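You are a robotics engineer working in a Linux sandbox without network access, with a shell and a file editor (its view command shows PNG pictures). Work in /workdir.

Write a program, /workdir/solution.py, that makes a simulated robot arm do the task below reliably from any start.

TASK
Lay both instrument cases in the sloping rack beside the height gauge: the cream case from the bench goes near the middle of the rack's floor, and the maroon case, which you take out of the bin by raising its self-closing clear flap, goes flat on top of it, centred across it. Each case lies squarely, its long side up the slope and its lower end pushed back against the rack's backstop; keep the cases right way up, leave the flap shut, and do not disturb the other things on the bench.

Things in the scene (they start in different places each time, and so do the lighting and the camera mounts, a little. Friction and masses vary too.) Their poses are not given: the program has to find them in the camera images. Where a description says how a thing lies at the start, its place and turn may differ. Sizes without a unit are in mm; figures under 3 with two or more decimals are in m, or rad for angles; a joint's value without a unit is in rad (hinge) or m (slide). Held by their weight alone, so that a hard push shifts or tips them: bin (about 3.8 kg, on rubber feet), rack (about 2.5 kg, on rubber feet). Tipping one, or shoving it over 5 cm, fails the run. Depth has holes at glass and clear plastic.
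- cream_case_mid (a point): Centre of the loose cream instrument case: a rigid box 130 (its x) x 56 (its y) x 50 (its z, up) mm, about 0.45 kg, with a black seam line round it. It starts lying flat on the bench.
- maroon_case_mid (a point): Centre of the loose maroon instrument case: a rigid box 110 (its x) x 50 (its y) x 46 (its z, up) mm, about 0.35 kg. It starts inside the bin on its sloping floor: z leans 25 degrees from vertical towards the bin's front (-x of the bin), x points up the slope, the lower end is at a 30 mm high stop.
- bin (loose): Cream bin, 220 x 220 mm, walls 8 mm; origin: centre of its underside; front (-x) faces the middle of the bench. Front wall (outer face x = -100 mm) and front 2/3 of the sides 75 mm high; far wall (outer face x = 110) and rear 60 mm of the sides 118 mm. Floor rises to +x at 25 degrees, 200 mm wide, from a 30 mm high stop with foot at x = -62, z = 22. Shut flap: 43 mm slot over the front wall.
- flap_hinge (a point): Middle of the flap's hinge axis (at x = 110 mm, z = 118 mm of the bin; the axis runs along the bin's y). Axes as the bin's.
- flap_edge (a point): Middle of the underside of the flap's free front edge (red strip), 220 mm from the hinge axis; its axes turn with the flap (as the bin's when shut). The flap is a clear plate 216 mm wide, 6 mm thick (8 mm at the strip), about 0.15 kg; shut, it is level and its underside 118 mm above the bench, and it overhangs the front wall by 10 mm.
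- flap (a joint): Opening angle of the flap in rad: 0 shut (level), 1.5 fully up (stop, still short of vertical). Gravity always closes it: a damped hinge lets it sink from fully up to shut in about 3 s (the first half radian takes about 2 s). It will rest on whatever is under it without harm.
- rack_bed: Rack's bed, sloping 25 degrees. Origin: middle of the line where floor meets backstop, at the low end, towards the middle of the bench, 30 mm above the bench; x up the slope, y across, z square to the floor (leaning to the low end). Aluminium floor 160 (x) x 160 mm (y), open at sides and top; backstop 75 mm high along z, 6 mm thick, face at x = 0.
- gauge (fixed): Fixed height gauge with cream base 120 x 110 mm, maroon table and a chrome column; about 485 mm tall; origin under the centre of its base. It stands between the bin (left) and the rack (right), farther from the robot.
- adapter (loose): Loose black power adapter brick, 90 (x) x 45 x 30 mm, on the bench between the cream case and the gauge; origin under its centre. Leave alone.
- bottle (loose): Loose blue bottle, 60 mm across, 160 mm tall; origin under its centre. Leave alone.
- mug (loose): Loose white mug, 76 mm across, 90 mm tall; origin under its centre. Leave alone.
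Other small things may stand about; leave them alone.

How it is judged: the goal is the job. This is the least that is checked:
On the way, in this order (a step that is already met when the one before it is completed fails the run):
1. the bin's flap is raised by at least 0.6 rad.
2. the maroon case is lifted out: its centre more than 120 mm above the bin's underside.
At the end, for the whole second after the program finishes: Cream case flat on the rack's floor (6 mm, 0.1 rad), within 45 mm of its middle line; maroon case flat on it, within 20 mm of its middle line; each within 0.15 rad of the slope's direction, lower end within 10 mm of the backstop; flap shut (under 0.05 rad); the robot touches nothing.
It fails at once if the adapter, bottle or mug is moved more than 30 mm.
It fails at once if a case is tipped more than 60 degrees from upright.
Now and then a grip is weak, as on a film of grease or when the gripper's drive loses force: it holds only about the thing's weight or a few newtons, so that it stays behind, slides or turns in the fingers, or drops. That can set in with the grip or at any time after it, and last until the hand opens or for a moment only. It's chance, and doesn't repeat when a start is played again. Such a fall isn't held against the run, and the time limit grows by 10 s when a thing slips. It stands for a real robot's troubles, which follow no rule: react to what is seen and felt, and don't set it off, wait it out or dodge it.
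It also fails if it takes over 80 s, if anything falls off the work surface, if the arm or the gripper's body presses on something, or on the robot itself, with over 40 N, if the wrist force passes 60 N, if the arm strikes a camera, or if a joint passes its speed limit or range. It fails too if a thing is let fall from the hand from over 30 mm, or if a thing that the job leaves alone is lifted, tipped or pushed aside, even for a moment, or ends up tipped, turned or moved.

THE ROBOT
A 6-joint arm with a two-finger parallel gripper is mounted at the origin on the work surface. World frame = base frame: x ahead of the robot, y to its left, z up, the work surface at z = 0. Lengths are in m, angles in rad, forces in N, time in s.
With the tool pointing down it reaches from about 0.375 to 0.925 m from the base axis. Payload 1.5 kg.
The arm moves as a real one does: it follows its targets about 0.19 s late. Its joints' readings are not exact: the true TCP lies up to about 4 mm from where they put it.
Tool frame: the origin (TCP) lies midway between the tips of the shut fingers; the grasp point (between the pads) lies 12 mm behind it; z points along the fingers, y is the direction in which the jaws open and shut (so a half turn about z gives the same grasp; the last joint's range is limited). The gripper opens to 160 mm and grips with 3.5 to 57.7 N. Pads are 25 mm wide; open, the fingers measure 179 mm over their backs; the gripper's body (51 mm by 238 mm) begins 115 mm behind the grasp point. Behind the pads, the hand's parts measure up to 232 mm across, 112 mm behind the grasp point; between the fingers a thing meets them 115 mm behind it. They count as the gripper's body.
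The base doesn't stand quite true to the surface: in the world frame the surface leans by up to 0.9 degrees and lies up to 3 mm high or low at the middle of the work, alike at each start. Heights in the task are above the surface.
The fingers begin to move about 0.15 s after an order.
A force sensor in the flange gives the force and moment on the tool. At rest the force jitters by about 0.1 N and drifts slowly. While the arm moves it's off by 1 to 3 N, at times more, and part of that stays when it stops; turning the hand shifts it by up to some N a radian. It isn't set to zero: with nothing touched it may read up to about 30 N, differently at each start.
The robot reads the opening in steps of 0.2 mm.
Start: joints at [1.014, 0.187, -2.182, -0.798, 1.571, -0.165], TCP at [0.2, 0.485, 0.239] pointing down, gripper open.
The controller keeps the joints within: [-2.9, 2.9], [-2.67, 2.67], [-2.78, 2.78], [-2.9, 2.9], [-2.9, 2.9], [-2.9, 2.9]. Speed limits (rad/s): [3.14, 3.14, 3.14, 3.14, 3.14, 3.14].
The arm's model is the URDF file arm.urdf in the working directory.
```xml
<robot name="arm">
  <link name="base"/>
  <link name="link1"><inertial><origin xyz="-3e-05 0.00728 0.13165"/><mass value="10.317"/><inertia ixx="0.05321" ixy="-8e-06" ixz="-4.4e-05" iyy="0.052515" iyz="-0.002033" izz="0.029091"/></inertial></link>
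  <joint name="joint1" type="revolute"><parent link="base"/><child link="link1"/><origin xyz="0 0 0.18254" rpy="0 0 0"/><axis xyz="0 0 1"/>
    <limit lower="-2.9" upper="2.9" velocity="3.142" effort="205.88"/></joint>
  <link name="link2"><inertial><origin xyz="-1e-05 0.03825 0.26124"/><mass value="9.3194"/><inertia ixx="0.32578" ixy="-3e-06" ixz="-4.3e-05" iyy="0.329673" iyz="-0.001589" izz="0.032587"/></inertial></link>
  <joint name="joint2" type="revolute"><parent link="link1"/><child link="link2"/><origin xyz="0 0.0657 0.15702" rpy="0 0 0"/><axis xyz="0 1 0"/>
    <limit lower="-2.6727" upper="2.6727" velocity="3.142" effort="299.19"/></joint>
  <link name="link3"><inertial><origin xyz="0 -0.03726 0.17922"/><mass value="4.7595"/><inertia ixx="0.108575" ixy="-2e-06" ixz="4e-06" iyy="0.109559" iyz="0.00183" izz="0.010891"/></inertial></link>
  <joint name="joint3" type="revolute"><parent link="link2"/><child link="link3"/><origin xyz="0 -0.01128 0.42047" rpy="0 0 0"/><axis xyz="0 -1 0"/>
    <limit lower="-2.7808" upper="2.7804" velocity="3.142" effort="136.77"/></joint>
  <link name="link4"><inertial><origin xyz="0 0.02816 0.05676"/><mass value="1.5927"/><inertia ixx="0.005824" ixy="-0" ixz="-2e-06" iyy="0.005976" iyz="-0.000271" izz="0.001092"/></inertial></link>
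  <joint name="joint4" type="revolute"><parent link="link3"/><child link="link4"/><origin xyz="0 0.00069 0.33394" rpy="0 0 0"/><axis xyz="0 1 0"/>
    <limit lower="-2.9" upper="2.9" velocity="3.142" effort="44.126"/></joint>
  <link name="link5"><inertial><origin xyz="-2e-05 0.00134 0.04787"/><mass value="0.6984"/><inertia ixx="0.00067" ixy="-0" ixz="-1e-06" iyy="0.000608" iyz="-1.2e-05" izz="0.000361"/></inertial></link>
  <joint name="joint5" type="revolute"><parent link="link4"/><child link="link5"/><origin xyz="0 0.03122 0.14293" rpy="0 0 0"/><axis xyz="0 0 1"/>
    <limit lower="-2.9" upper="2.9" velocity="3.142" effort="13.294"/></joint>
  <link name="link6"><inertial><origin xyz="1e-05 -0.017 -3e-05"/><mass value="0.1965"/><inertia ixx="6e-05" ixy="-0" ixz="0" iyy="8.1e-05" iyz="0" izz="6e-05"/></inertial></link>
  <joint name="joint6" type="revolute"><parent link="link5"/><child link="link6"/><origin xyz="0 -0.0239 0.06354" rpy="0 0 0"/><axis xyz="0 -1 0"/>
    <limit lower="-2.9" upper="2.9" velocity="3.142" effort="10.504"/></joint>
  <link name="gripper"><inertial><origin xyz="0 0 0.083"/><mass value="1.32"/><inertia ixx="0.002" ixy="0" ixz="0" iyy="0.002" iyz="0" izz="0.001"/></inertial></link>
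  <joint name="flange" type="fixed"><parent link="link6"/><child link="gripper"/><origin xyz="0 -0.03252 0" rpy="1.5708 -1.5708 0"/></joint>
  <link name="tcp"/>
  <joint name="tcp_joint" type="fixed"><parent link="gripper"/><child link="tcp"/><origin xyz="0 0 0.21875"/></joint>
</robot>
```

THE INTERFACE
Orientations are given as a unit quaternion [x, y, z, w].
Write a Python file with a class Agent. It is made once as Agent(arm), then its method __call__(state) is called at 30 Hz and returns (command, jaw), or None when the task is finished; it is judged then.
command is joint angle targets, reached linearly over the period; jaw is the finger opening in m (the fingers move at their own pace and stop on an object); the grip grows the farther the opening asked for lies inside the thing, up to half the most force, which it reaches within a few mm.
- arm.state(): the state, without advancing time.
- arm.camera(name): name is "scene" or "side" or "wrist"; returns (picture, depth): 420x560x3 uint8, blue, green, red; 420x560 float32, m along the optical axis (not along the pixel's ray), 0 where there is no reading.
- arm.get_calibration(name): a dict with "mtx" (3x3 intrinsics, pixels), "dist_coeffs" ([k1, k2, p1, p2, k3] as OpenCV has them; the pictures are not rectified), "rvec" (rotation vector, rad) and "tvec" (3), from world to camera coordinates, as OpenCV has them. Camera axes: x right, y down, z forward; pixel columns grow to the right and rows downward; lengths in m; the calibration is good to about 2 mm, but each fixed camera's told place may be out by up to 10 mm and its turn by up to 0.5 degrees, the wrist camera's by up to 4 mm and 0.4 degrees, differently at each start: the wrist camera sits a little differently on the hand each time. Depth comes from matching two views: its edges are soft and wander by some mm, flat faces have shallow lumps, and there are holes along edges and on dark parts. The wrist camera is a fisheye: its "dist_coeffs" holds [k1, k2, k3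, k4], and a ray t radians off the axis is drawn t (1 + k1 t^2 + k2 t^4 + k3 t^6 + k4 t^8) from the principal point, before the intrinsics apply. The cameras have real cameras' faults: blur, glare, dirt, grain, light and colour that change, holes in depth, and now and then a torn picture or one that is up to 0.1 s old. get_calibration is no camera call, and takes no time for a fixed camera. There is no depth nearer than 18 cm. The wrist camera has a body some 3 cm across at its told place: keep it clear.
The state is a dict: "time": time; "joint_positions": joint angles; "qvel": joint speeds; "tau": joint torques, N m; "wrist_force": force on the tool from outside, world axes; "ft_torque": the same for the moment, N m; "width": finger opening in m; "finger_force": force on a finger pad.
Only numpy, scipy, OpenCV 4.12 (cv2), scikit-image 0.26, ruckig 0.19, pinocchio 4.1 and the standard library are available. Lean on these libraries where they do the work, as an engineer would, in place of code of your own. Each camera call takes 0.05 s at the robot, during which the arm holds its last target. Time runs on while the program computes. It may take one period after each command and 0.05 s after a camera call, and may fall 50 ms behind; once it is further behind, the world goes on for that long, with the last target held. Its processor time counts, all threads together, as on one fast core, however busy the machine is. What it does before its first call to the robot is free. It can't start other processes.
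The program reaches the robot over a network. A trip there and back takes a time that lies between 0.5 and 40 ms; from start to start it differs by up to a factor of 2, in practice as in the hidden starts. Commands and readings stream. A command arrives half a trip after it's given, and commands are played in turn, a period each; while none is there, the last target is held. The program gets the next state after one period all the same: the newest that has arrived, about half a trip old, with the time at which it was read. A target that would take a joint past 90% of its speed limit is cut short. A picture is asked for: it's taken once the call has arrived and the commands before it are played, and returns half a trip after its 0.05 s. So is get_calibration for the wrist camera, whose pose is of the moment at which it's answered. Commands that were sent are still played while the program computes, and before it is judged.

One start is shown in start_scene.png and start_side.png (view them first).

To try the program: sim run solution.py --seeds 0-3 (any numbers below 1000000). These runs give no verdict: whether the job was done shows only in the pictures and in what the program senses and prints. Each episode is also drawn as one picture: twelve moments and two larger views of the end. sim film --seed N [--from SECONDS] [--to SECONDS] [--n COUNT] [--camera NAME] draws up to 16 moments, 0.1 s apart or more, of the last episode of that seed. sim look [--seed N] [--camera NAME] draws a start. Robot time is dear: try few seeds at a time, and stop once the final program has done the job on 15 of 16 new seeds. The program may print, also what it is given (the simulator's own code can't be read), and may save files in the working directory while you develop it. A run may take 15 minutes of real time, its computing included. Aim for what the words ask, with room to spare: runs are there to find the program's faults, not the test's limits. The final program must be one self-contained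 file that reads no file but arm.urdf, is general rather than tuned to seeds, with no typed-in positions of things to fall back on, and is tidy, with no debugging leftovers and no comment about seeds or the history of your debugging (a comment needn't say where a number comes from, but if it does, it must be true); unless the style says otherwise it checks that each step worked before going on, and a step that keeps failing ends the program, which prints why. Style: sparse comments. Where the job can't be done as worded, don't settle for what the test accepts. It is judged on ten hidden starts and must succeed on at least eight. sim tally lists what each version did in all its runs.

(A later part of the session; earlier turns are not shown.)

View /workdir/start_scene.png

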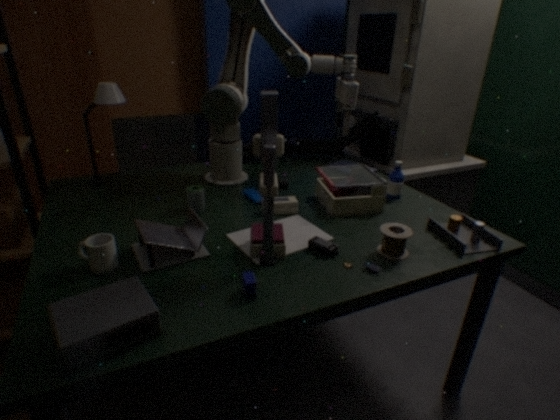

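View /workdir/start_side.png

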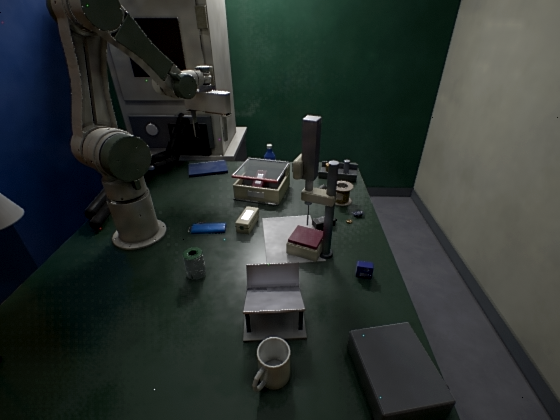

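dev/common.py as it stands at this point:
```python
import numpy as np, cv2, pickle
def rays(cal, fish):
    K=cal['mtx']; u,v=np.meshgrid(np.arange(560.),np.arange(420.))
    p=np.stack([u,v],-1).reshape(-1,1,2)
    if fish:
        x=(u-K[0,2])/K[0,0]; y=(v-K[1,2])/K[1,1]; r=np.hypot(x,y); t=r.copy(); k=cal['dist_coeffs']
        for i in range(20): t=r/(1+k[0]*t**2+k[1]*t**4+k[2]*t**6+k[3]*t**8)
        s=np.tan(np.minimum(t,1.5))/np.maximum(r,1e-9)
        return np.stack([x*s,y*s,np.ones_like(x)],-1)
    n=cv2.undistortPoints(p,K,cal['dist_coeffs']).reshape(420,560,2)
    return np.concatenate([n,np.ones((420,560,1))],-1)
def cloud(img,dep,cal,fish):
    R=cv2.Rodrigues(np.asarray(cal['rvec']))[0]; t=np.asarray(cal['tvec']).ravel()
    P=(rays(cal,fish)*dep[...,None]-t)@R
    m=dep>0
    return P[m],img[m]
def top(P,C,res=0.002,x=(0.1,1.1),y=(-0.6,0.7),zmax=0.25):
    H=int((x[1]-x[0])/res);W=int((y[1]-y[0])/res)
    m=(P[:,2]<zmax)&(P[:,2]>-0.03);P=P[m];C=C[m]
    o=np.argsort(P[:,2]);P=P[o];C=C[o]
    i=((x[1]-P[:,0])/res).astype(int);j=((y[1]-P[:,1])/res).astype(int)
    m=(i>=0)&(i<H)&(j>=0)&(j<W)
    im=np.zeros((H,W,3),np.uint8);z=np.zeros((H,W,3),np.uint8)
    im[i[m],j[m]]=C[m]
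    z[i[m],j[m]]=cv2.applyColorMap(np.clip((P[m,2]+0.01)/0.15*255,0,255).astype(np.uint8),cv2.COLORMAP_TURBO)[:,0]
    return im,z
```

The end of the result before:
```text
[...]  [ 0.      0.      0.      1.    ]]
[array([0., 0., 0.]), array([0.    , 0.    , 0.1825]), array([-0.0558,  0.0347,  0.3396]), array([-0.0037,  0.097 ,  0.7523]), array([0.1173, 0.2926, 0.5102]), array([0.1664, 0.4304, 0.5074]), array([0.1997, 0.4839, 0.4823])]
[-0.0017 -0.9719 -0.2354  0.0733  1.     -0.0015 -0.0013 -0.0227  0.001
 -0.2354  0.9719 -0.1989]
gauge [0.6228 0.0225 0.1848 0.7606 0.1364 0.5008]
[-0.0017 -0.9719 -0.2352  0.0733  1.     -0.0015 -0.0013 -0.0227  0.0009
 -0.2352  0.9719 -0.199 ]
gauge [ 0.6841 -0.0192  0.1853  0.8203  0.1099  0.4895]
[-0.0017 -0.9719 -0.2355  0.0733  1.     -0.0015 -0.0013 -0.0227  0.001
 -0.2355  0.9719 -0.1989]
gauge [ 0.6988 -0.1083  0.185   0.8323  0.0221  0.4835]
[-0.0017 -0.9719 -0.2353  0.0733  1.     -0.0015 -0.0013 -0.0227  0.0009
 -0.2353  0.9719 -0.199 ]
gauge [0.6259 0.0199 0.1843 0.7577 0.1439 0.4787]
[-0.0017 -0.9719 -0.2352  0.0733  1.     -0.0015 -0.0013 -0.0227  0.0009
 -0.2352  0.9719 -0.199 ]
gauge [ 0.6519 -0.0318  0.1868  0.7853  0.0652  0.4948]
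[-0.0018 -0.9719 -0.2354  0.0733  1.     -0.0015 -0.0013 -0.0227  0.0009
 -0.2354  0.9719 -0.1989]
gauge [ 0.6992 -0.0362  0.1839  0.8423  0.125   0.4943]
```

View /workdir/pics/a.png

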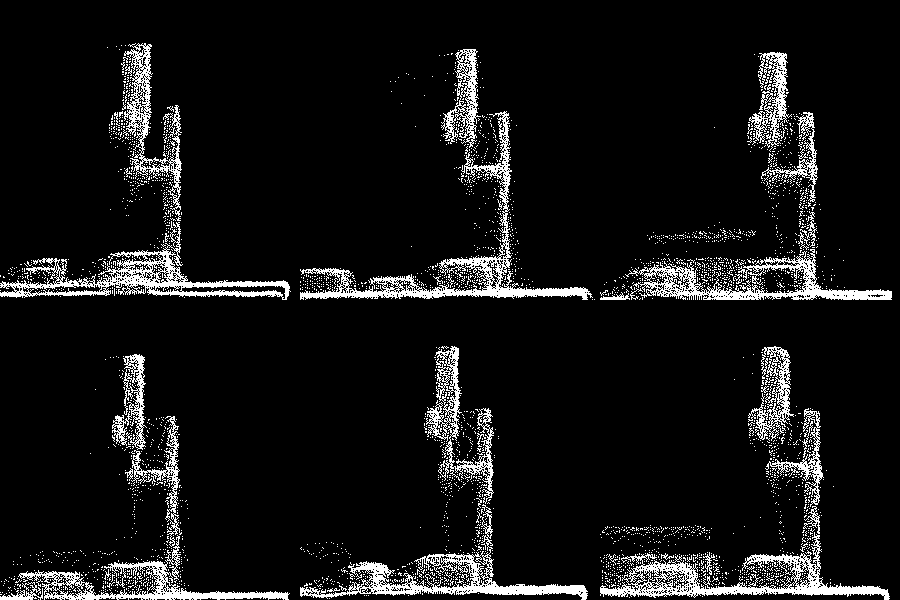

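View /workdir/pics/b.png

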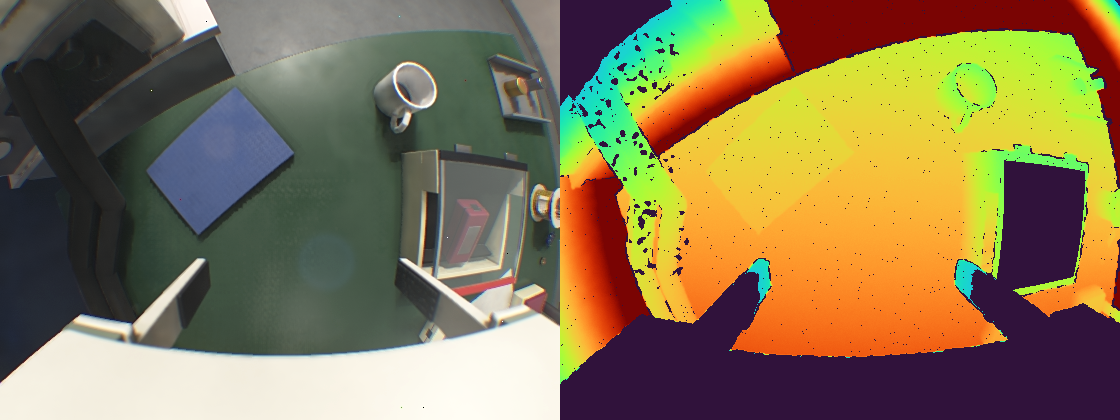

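```bash
cd /workdir; cat > dev/survey.py <<'E'
import numpy as np, pickle, os, pinocchio as pin
from scipy.spatial.transform import Rotation as Rot, Slerp
m=pin.buildModelFromUrdf('/workdir/arm.urdf');da=m.createData();f=m.getFrameId('tcp')
def fk(q):
    pin.framesForwardKinematics(m,da,q);return da.oMf[f].homogeneous.copy()
def ik(T,q):
    q=q.copy()
    for i in range(30):
        e=pin.log6(pin.SE3(fk(q)).actInv(pin.SE3(T))).vector
        if np.linalg.norm(e)<1e-6:break
        q+=np.linalg.solve(pin.computeFrameJacobian(m,da,q,f),e)
    return q
def pose(p,yaw,tilt):
    T=np.eye(4);T[:3,:3]=Rot.from_euler('ZYX',[yaw,tilt,np.pi]).as_matrix();T[:3,3]=p;return T
class Agent:
    def __init__(s, arm):
        s.arm=arm; s.g=s.run(); s.log=[]
    def __call__(s, st):
        s.st=st; r=next(s.g,None)
        if r: s.log.append((st,r))
        return r
    def go(s,T,d):
        A=fk(s.q);sl=Slerp([0,1],Rot.from_matrix([A[:3,:3],T[:3,:3]]));n=int(d*30)
        for i in range(1,n+1):
            u=i/n;u=u**3*(10-15*u+6*u*u);X=np.eye(4);X[:3,:3]=sl(u).as_matrix();X[:3,3]=A[:3,3]*(1-u)+T[:3,3]*u
            s.q=ik(X,s.q);yield s.q,0.16
        for i in range(14): yield s.q,0.16
    def run(s):
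        s.q=s.st['joint_positions'].copy();d={}
        for c in ('scene','side'): d[c]=(s.arm.camera(c), s.arm.get_calibration(c))
        for k,(T,t) in enumerate([(pose([0.43,0.04,0.30],0,0),2.0),(pose([0.46,0.15,0.26],-1.7,0.5),1.8),(pose([0.46,-0.18,0.24],-1.57,-0.43),2.0)]):
            yield from s.go(T,t)
            d[k]=(s.arm.camera('wrist'), s.arm.get_calibration('wrist'));d['q%d'%k]=s.st['joint_positions'];print(s.q.round(2))
        d['log']=s.log
        k=int(abs(d['side'][1]['tvec'][0])*1e5)
        pickle.dump(d,open(f'/workdir/data/s{k}.pkl','wb'));print(k)
E
sim run dev/survey.py --seeds 0-3; ls data pics
```

```text
seed 0: ran (8.92 s)
  peaks (forces smoothed over 0.04 s; joint_speed as a share of its limit): {'wrist_N': 1.11, 'joint_speed': 0.51}
  printed:
    [-0.11 -0.15 -2.29 -0.57  1.57 -0.11]
    [-0.15  0.03 -2.41 -0.86  2.07  1.54]
    [-0.33  0.21 -2.42 -1.2   1.17  1.21]
    57745
seed 1: ran (8.95 s)
  peaks (forces smoothed over 0.04 s; joint_speed as a share of its limit): {'wrist_N': 1.11, 'joint_speed': 0.51}
  printed:
    [-0.11 -0.15 -2.29 -0.57  1.57 -0.11]
    [-0.15  0.03 -2.41 -0.86  2.07  1.54]
    [-0.33  0.21 -2.42 -1.2   1.17  1.21]
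    57584
seed 2: ran (8.87 s)
  peaks (forces smoothed over 0.04 s; joint_speed as a share of its limit): {'wrist_N': 1.11, 'joint_speed': 0.51}
  printed:
    [-0.11 -0.15 -2.29 -0.57  1.57 -0.11]
    [-0.15  0.03 -2.41 -0.86  2.07  1.54]
    [-0.33  0.21 -2.42 -1.2   1.17  1.21]
    59281
seed 3: ran (8.88 s)
  peaks (forces smoothed over 0.04 s; joint_speed as a share of its limit): {'wrist_N': 1.11, 'joint_speed': 0.51}
  printed:
    [-0.11 -0.15 -2.29 -0.57  1.57 -0.11]
    [-0.15  0.03 -2.41 -0.86  2.07  1.54]
    [-0.33  0.21 -2.42 -1.2   1.17  1.21]
    56885
seed 0 drawn, picture: /workdir/pics/film_10_0.png
seed 1 drawn, picture: /workdir/pics/film_10_1.png
seed 2 drawn, picture: /workdir/pics/film_10_2.png
seed 3 drawn, picture: /workdir/pics/film_10_3.png
4 run
data:
g0.pkl
g1.pkl
g2.pkl
g3.pkl
g4.pkl
g5.pkl
s56885.pkl
s57584.pkl
s57745.pkl
s59281.pkl

pics:
a.png
b.png
film_10_0.png
film_10_1.png
film_10_2.png
film_10_3.png
look_1.png
look_2.png
```

```bash
cd /workdir/dev; cat > v3.py <<'E'
from common import *
import glob
rows=[];tops=[]
for f in sorted(glob.glob('../data/s*.pkl')):
    d=pickle.load(open(f,'rb'))
    rows.append(np.hstack([d[k][0][0] for k in range(3)]))
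    t=[]
    for k in range(3):
        P,C=cloud(*d[k][0],d[k][1],True)
        t.append(top(P,C,0.002,x=(0.3,0.8),y=(-0.45,0.55))[1])
    tops.append(np.hstack(t))
cv2.imwrite('../pics/a.png',np.vstack(rows));cv2.imwrite('../pics/b.png',np.vstack(tops))
E
python3 v3.py
```

View /workdir/pics/a.png

View /workdir/pics/b.png

View /workdir/pics/film_10_0.png

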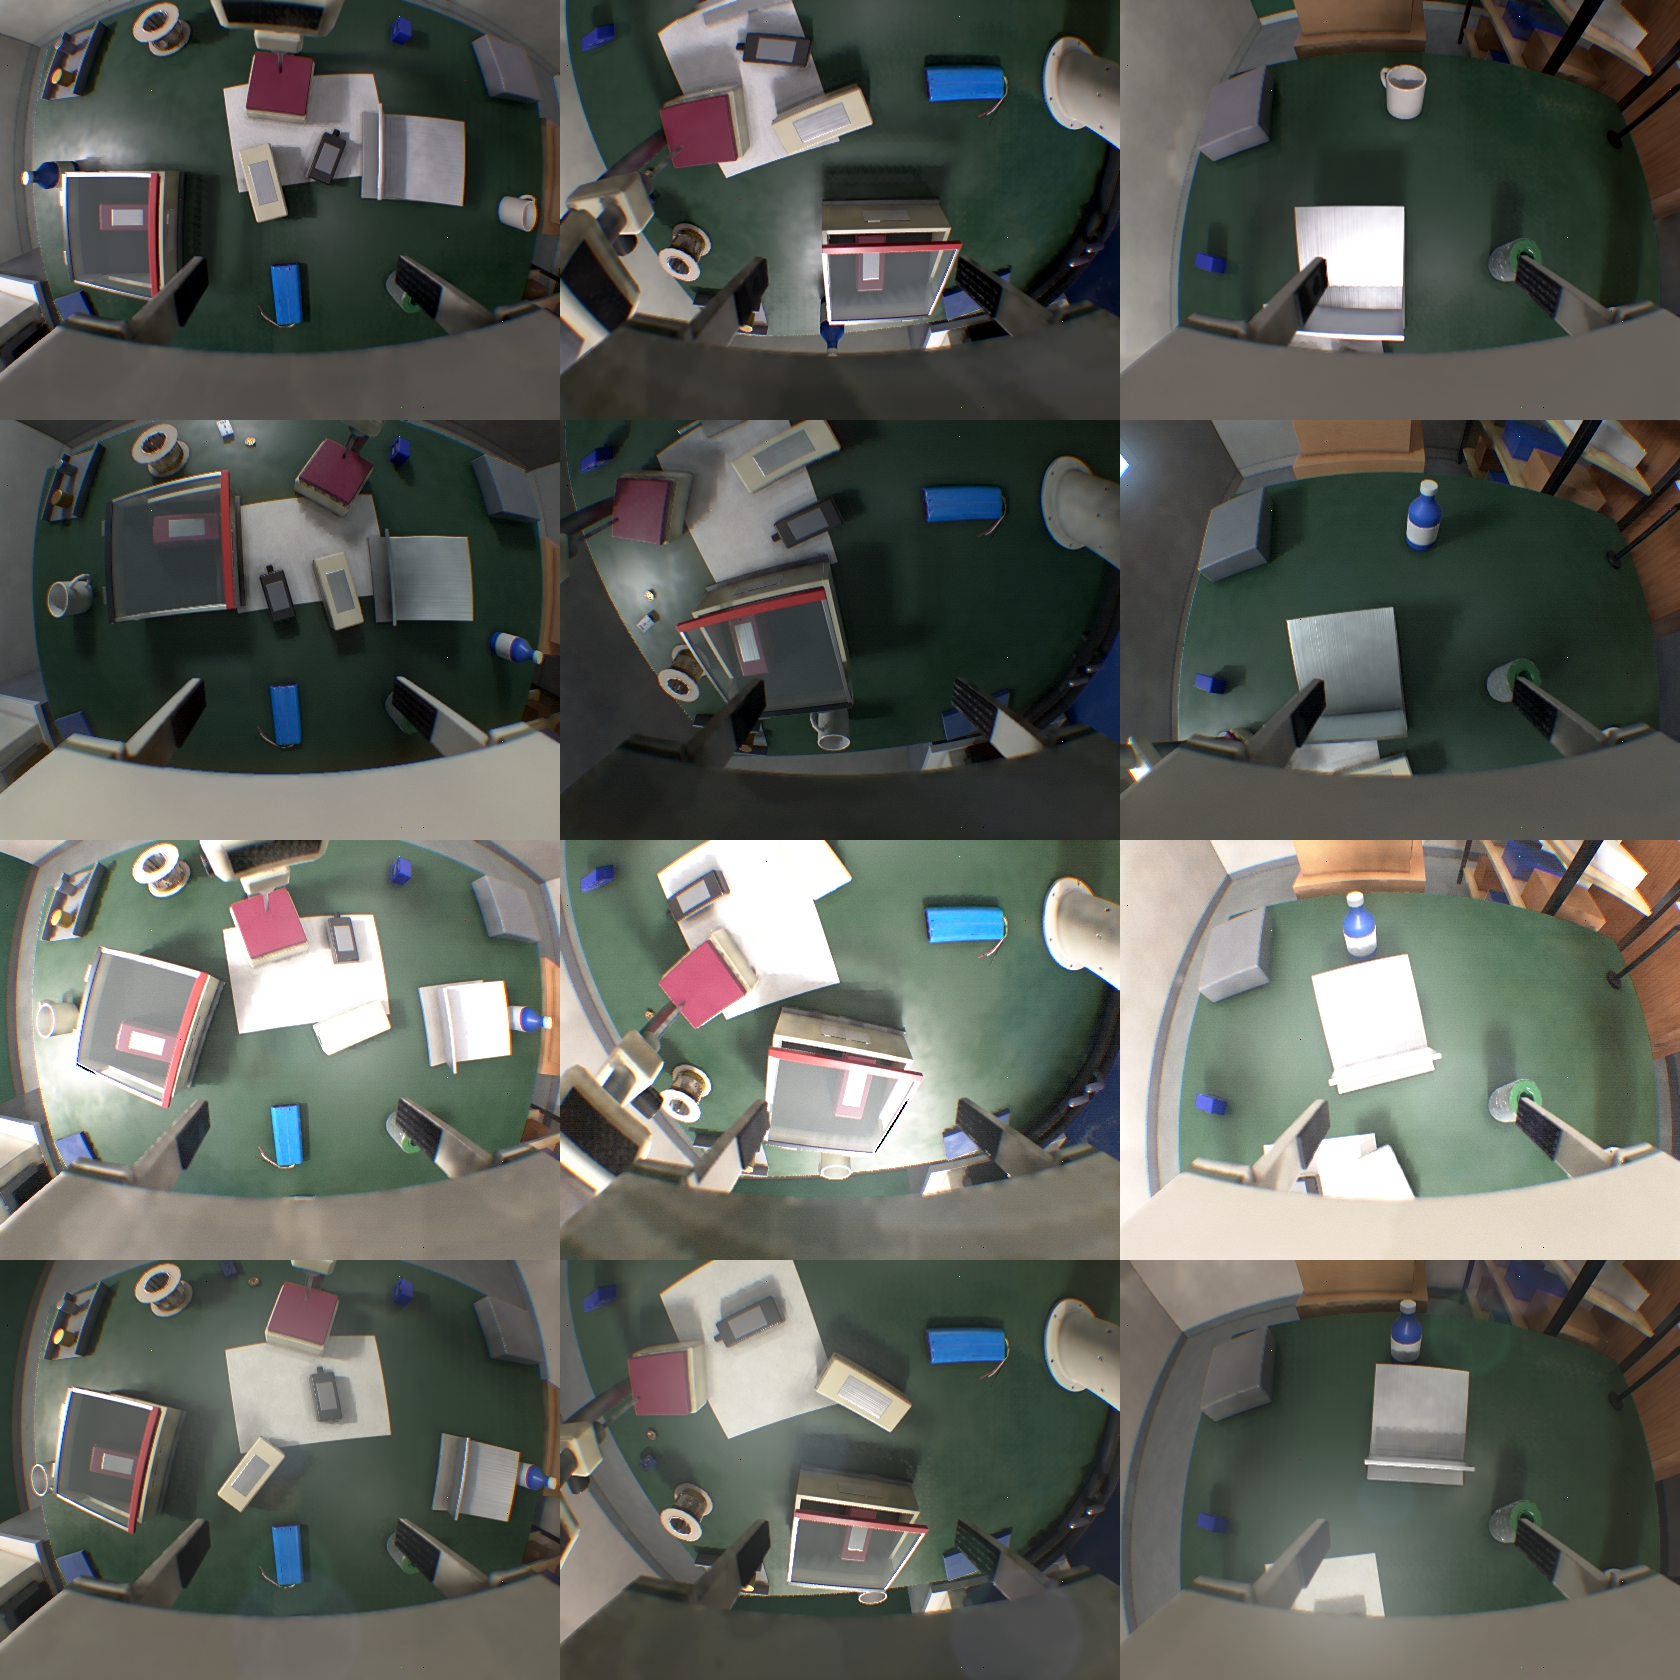

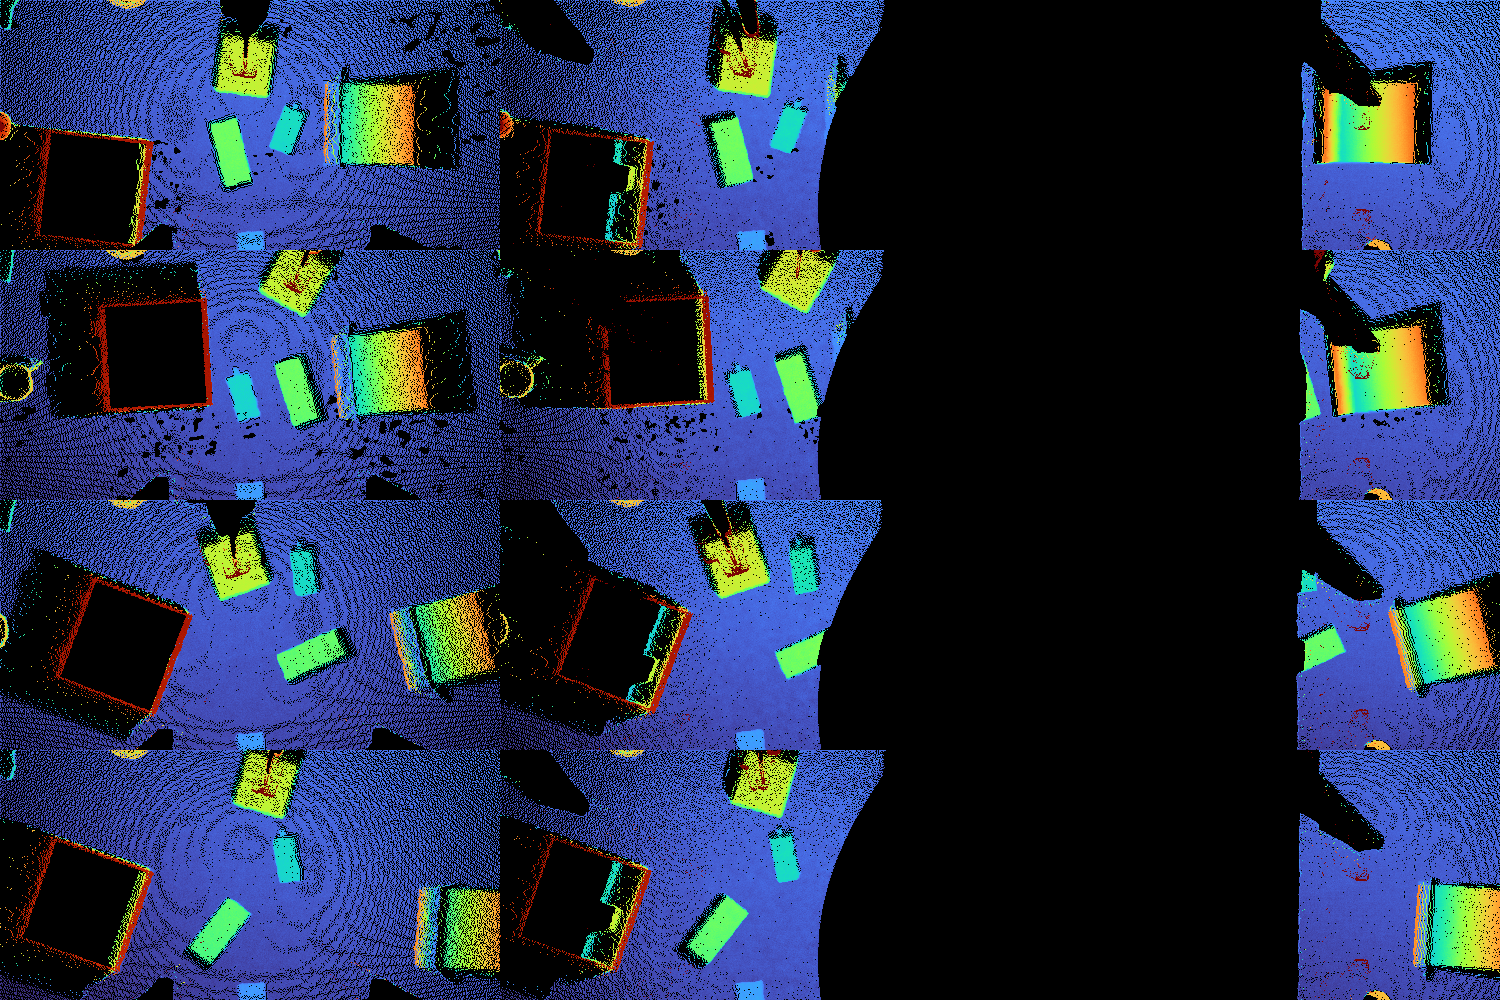

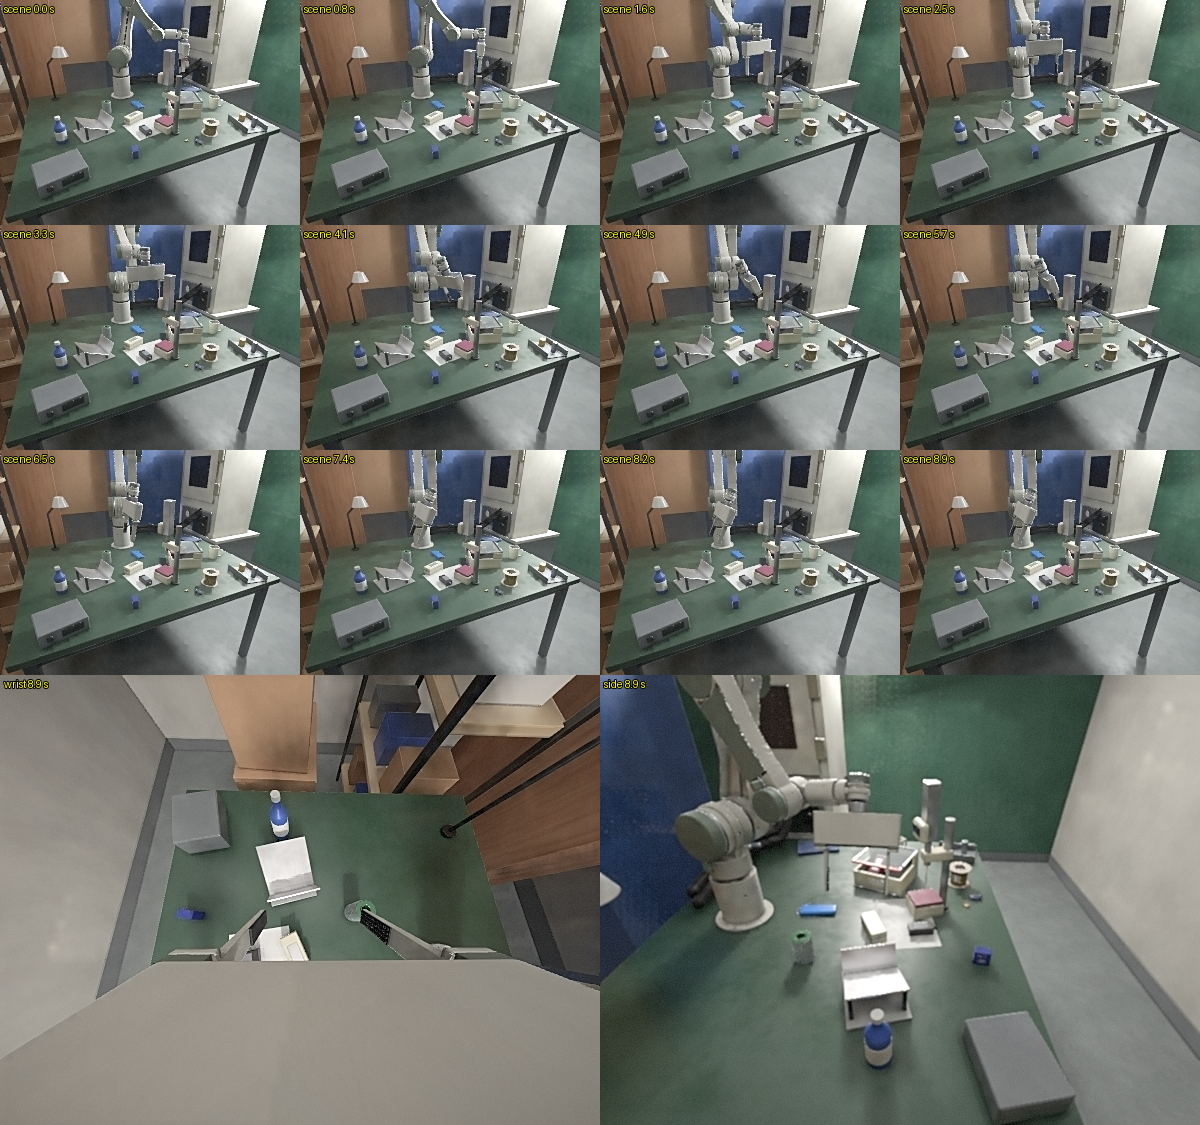

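```bash
cd /workdir/dev; cat >> common.py <<'E'
def plot(series,w=1400,h=220,labels=None):
    ims=[]
    cols=[(0,0,255),(0,160,0),(255,0,0),(0,160,200),(200,0,200),(0,0,0)]
    for k,(t,Y) in enumerate(series):
        Y=np.asarray(Y,float).reshape(len(t),-1);t=np.asarray(t)
        im=np.full((h,w,3),255,np.uint8);lo,hi=np.nanmin(Y),np.nanmax(Y)+1e-9
        for s in range(int(t[0]),int(t[-1])+1):
            x=int((s-t[0])/(t[-1]-t[0])*(w-1));cv2.line(im,(x,0),(x,h),(225,225,225));cv2.putText(im,str(s),(x,h-15),0,0.35,(90,90,90))
        for j in range(Y.shape[1]):
            p=np.c_[(t-t[0])/(t[-1]-t[0])*(w-1),(h-5)-(Y[:,j]-lo)/(hi-lo)*(h-10)].astype(np.int32)
            cv2.polylines(im,[p],False,cols[j%6],1,cv2.LINE_AA)
        cv2.putText(im,f'{hi:.3f} '+(labels[k] if labels else ''),(2,12),0,0.45,(0,0,0));cv2.putText(im,f'{lo:.3f}',(2,h-3),0,0.45,(0,0,0));im[-1]=0
        ims.append(im)
    return np.vstack(ims)
E
cat > v4.py <<'E'
from common import *
import glob
d=pickle.load(open('../data/s57745.pkl','rb'))
L=d['log'];t=np.array([s['time'] for s,r in L]);g=lambda k:np.array([s[k] for s,r in L])
qc=np.array([r[0] for s,r in L]);q=g('joint_positions')
print(np.diff(t).round(3)[np.diff(t)>0.04], t[0])
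for lag in (0.15,0.2,0.22,0.24,0.26,0.28,0.3): print(lag,np.abs(np.array([np.interp(t-lag,t,qc[:,j]) for j in range(6)]).T-q).max(0).round(4))
e=np.array([np.interp(t-0.24,t,qc[:,j]) for j in range(6)]).T-q
cv2.imwrite('../pics/a.png',plot([(t,np.c_[qc[:,0],q[:,0],qc[:,5],q[:,5]]),(t,e),(t,g('wrist_force')-g('wrist_force')[0]),(t,g('ft_torque')-g('ft_torque')[0])]))
print((qc-q)[[73,141,-1]].round(4))
# side profiles
def prof(P,o,yaw,sel):
    c,s=np.cos(yaw),np.sin(yaw);Q=(P-o)@np.array([[c,-s,0],[s,c,0],[0,0,1]])
    out=[]
    for a,b in ((0,2),(1,2),(0,1)):
        im=np.zeros((700 if b==1 else 700,700,3),np.uint8);R=Q[(abs(Q[:,0])<0.17)&(abs(Q[:,1])<0.17)&(Q[:,2]<0.14)]
        if a==0 and b==2:R=R[abs(R[:,1])<sel]
        if b==1:R=R[R[:,2]>0.008]
        for v in range(-16,17,2):
            cv2.line(im,(350+v*20,0),(350+v*20,700),(50,50,50));cv2.line(im,(0,350+v*20),(700,350+v*20),(50,50,50))
        im[(350-R[:,b]*2000).astype(int).clip(0,699),(350+R[:,a]*2000).astype(int)]=255
        out.append(im)
    return np.hstack(out)
d=pickle.load(open('../data/s56885.pkl','rb'))
P=[cloud(*d[k][0],d[k][1],True)[0] for k in range(3)]
cv2.imwrite('../pics/b.png',np.vstack([prof(np.vstack(P[:2]),np.array([0.424,0.372,0]),np.radians(83),0.08),prof(np.vstack([P[0],P[2]]),np.array([0.555,-0.14,0]),np.radians(-90),0.06)]))
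E
python3 v4.py
```

View /workdir/pics/a.png

View /workdir/pics/b.png

```text
[0.167 0.125 0.125] 0.0
0.15 [0.0951 0.0436 0.0302 0.0552 0.0725 0.1339]
0.2 [0.0388 0.0156 0.0147 0.0258 0.0324 0.0556]
0.22 [0.0178 0.008  0.0095 0.0164 0.0186 0.029 ]
0.24 [0.0146 0.0093 0.0073 0.0112 0.0112 0.0236]
0.26 [0.0353 0.0201 0.0137 0.0214 0.0245 0.05  ]
0.28 [0.0575 0.0313 0.0206 0.0332 0.0402 0.0807]
0.3 [0.0803 0.0427 0.0278 0.0457 0.0564 0.1125]
[[-0.0012  0.0006  0.0007 -0.     -0.      0.    ]
 [ 0.0005 -0.0002 -0.001  -0.0009  0.0007  0.0005]
 [-0.0003  0.0008 -0.0004 -0.0006 -0.0009 -0.0001]]
```

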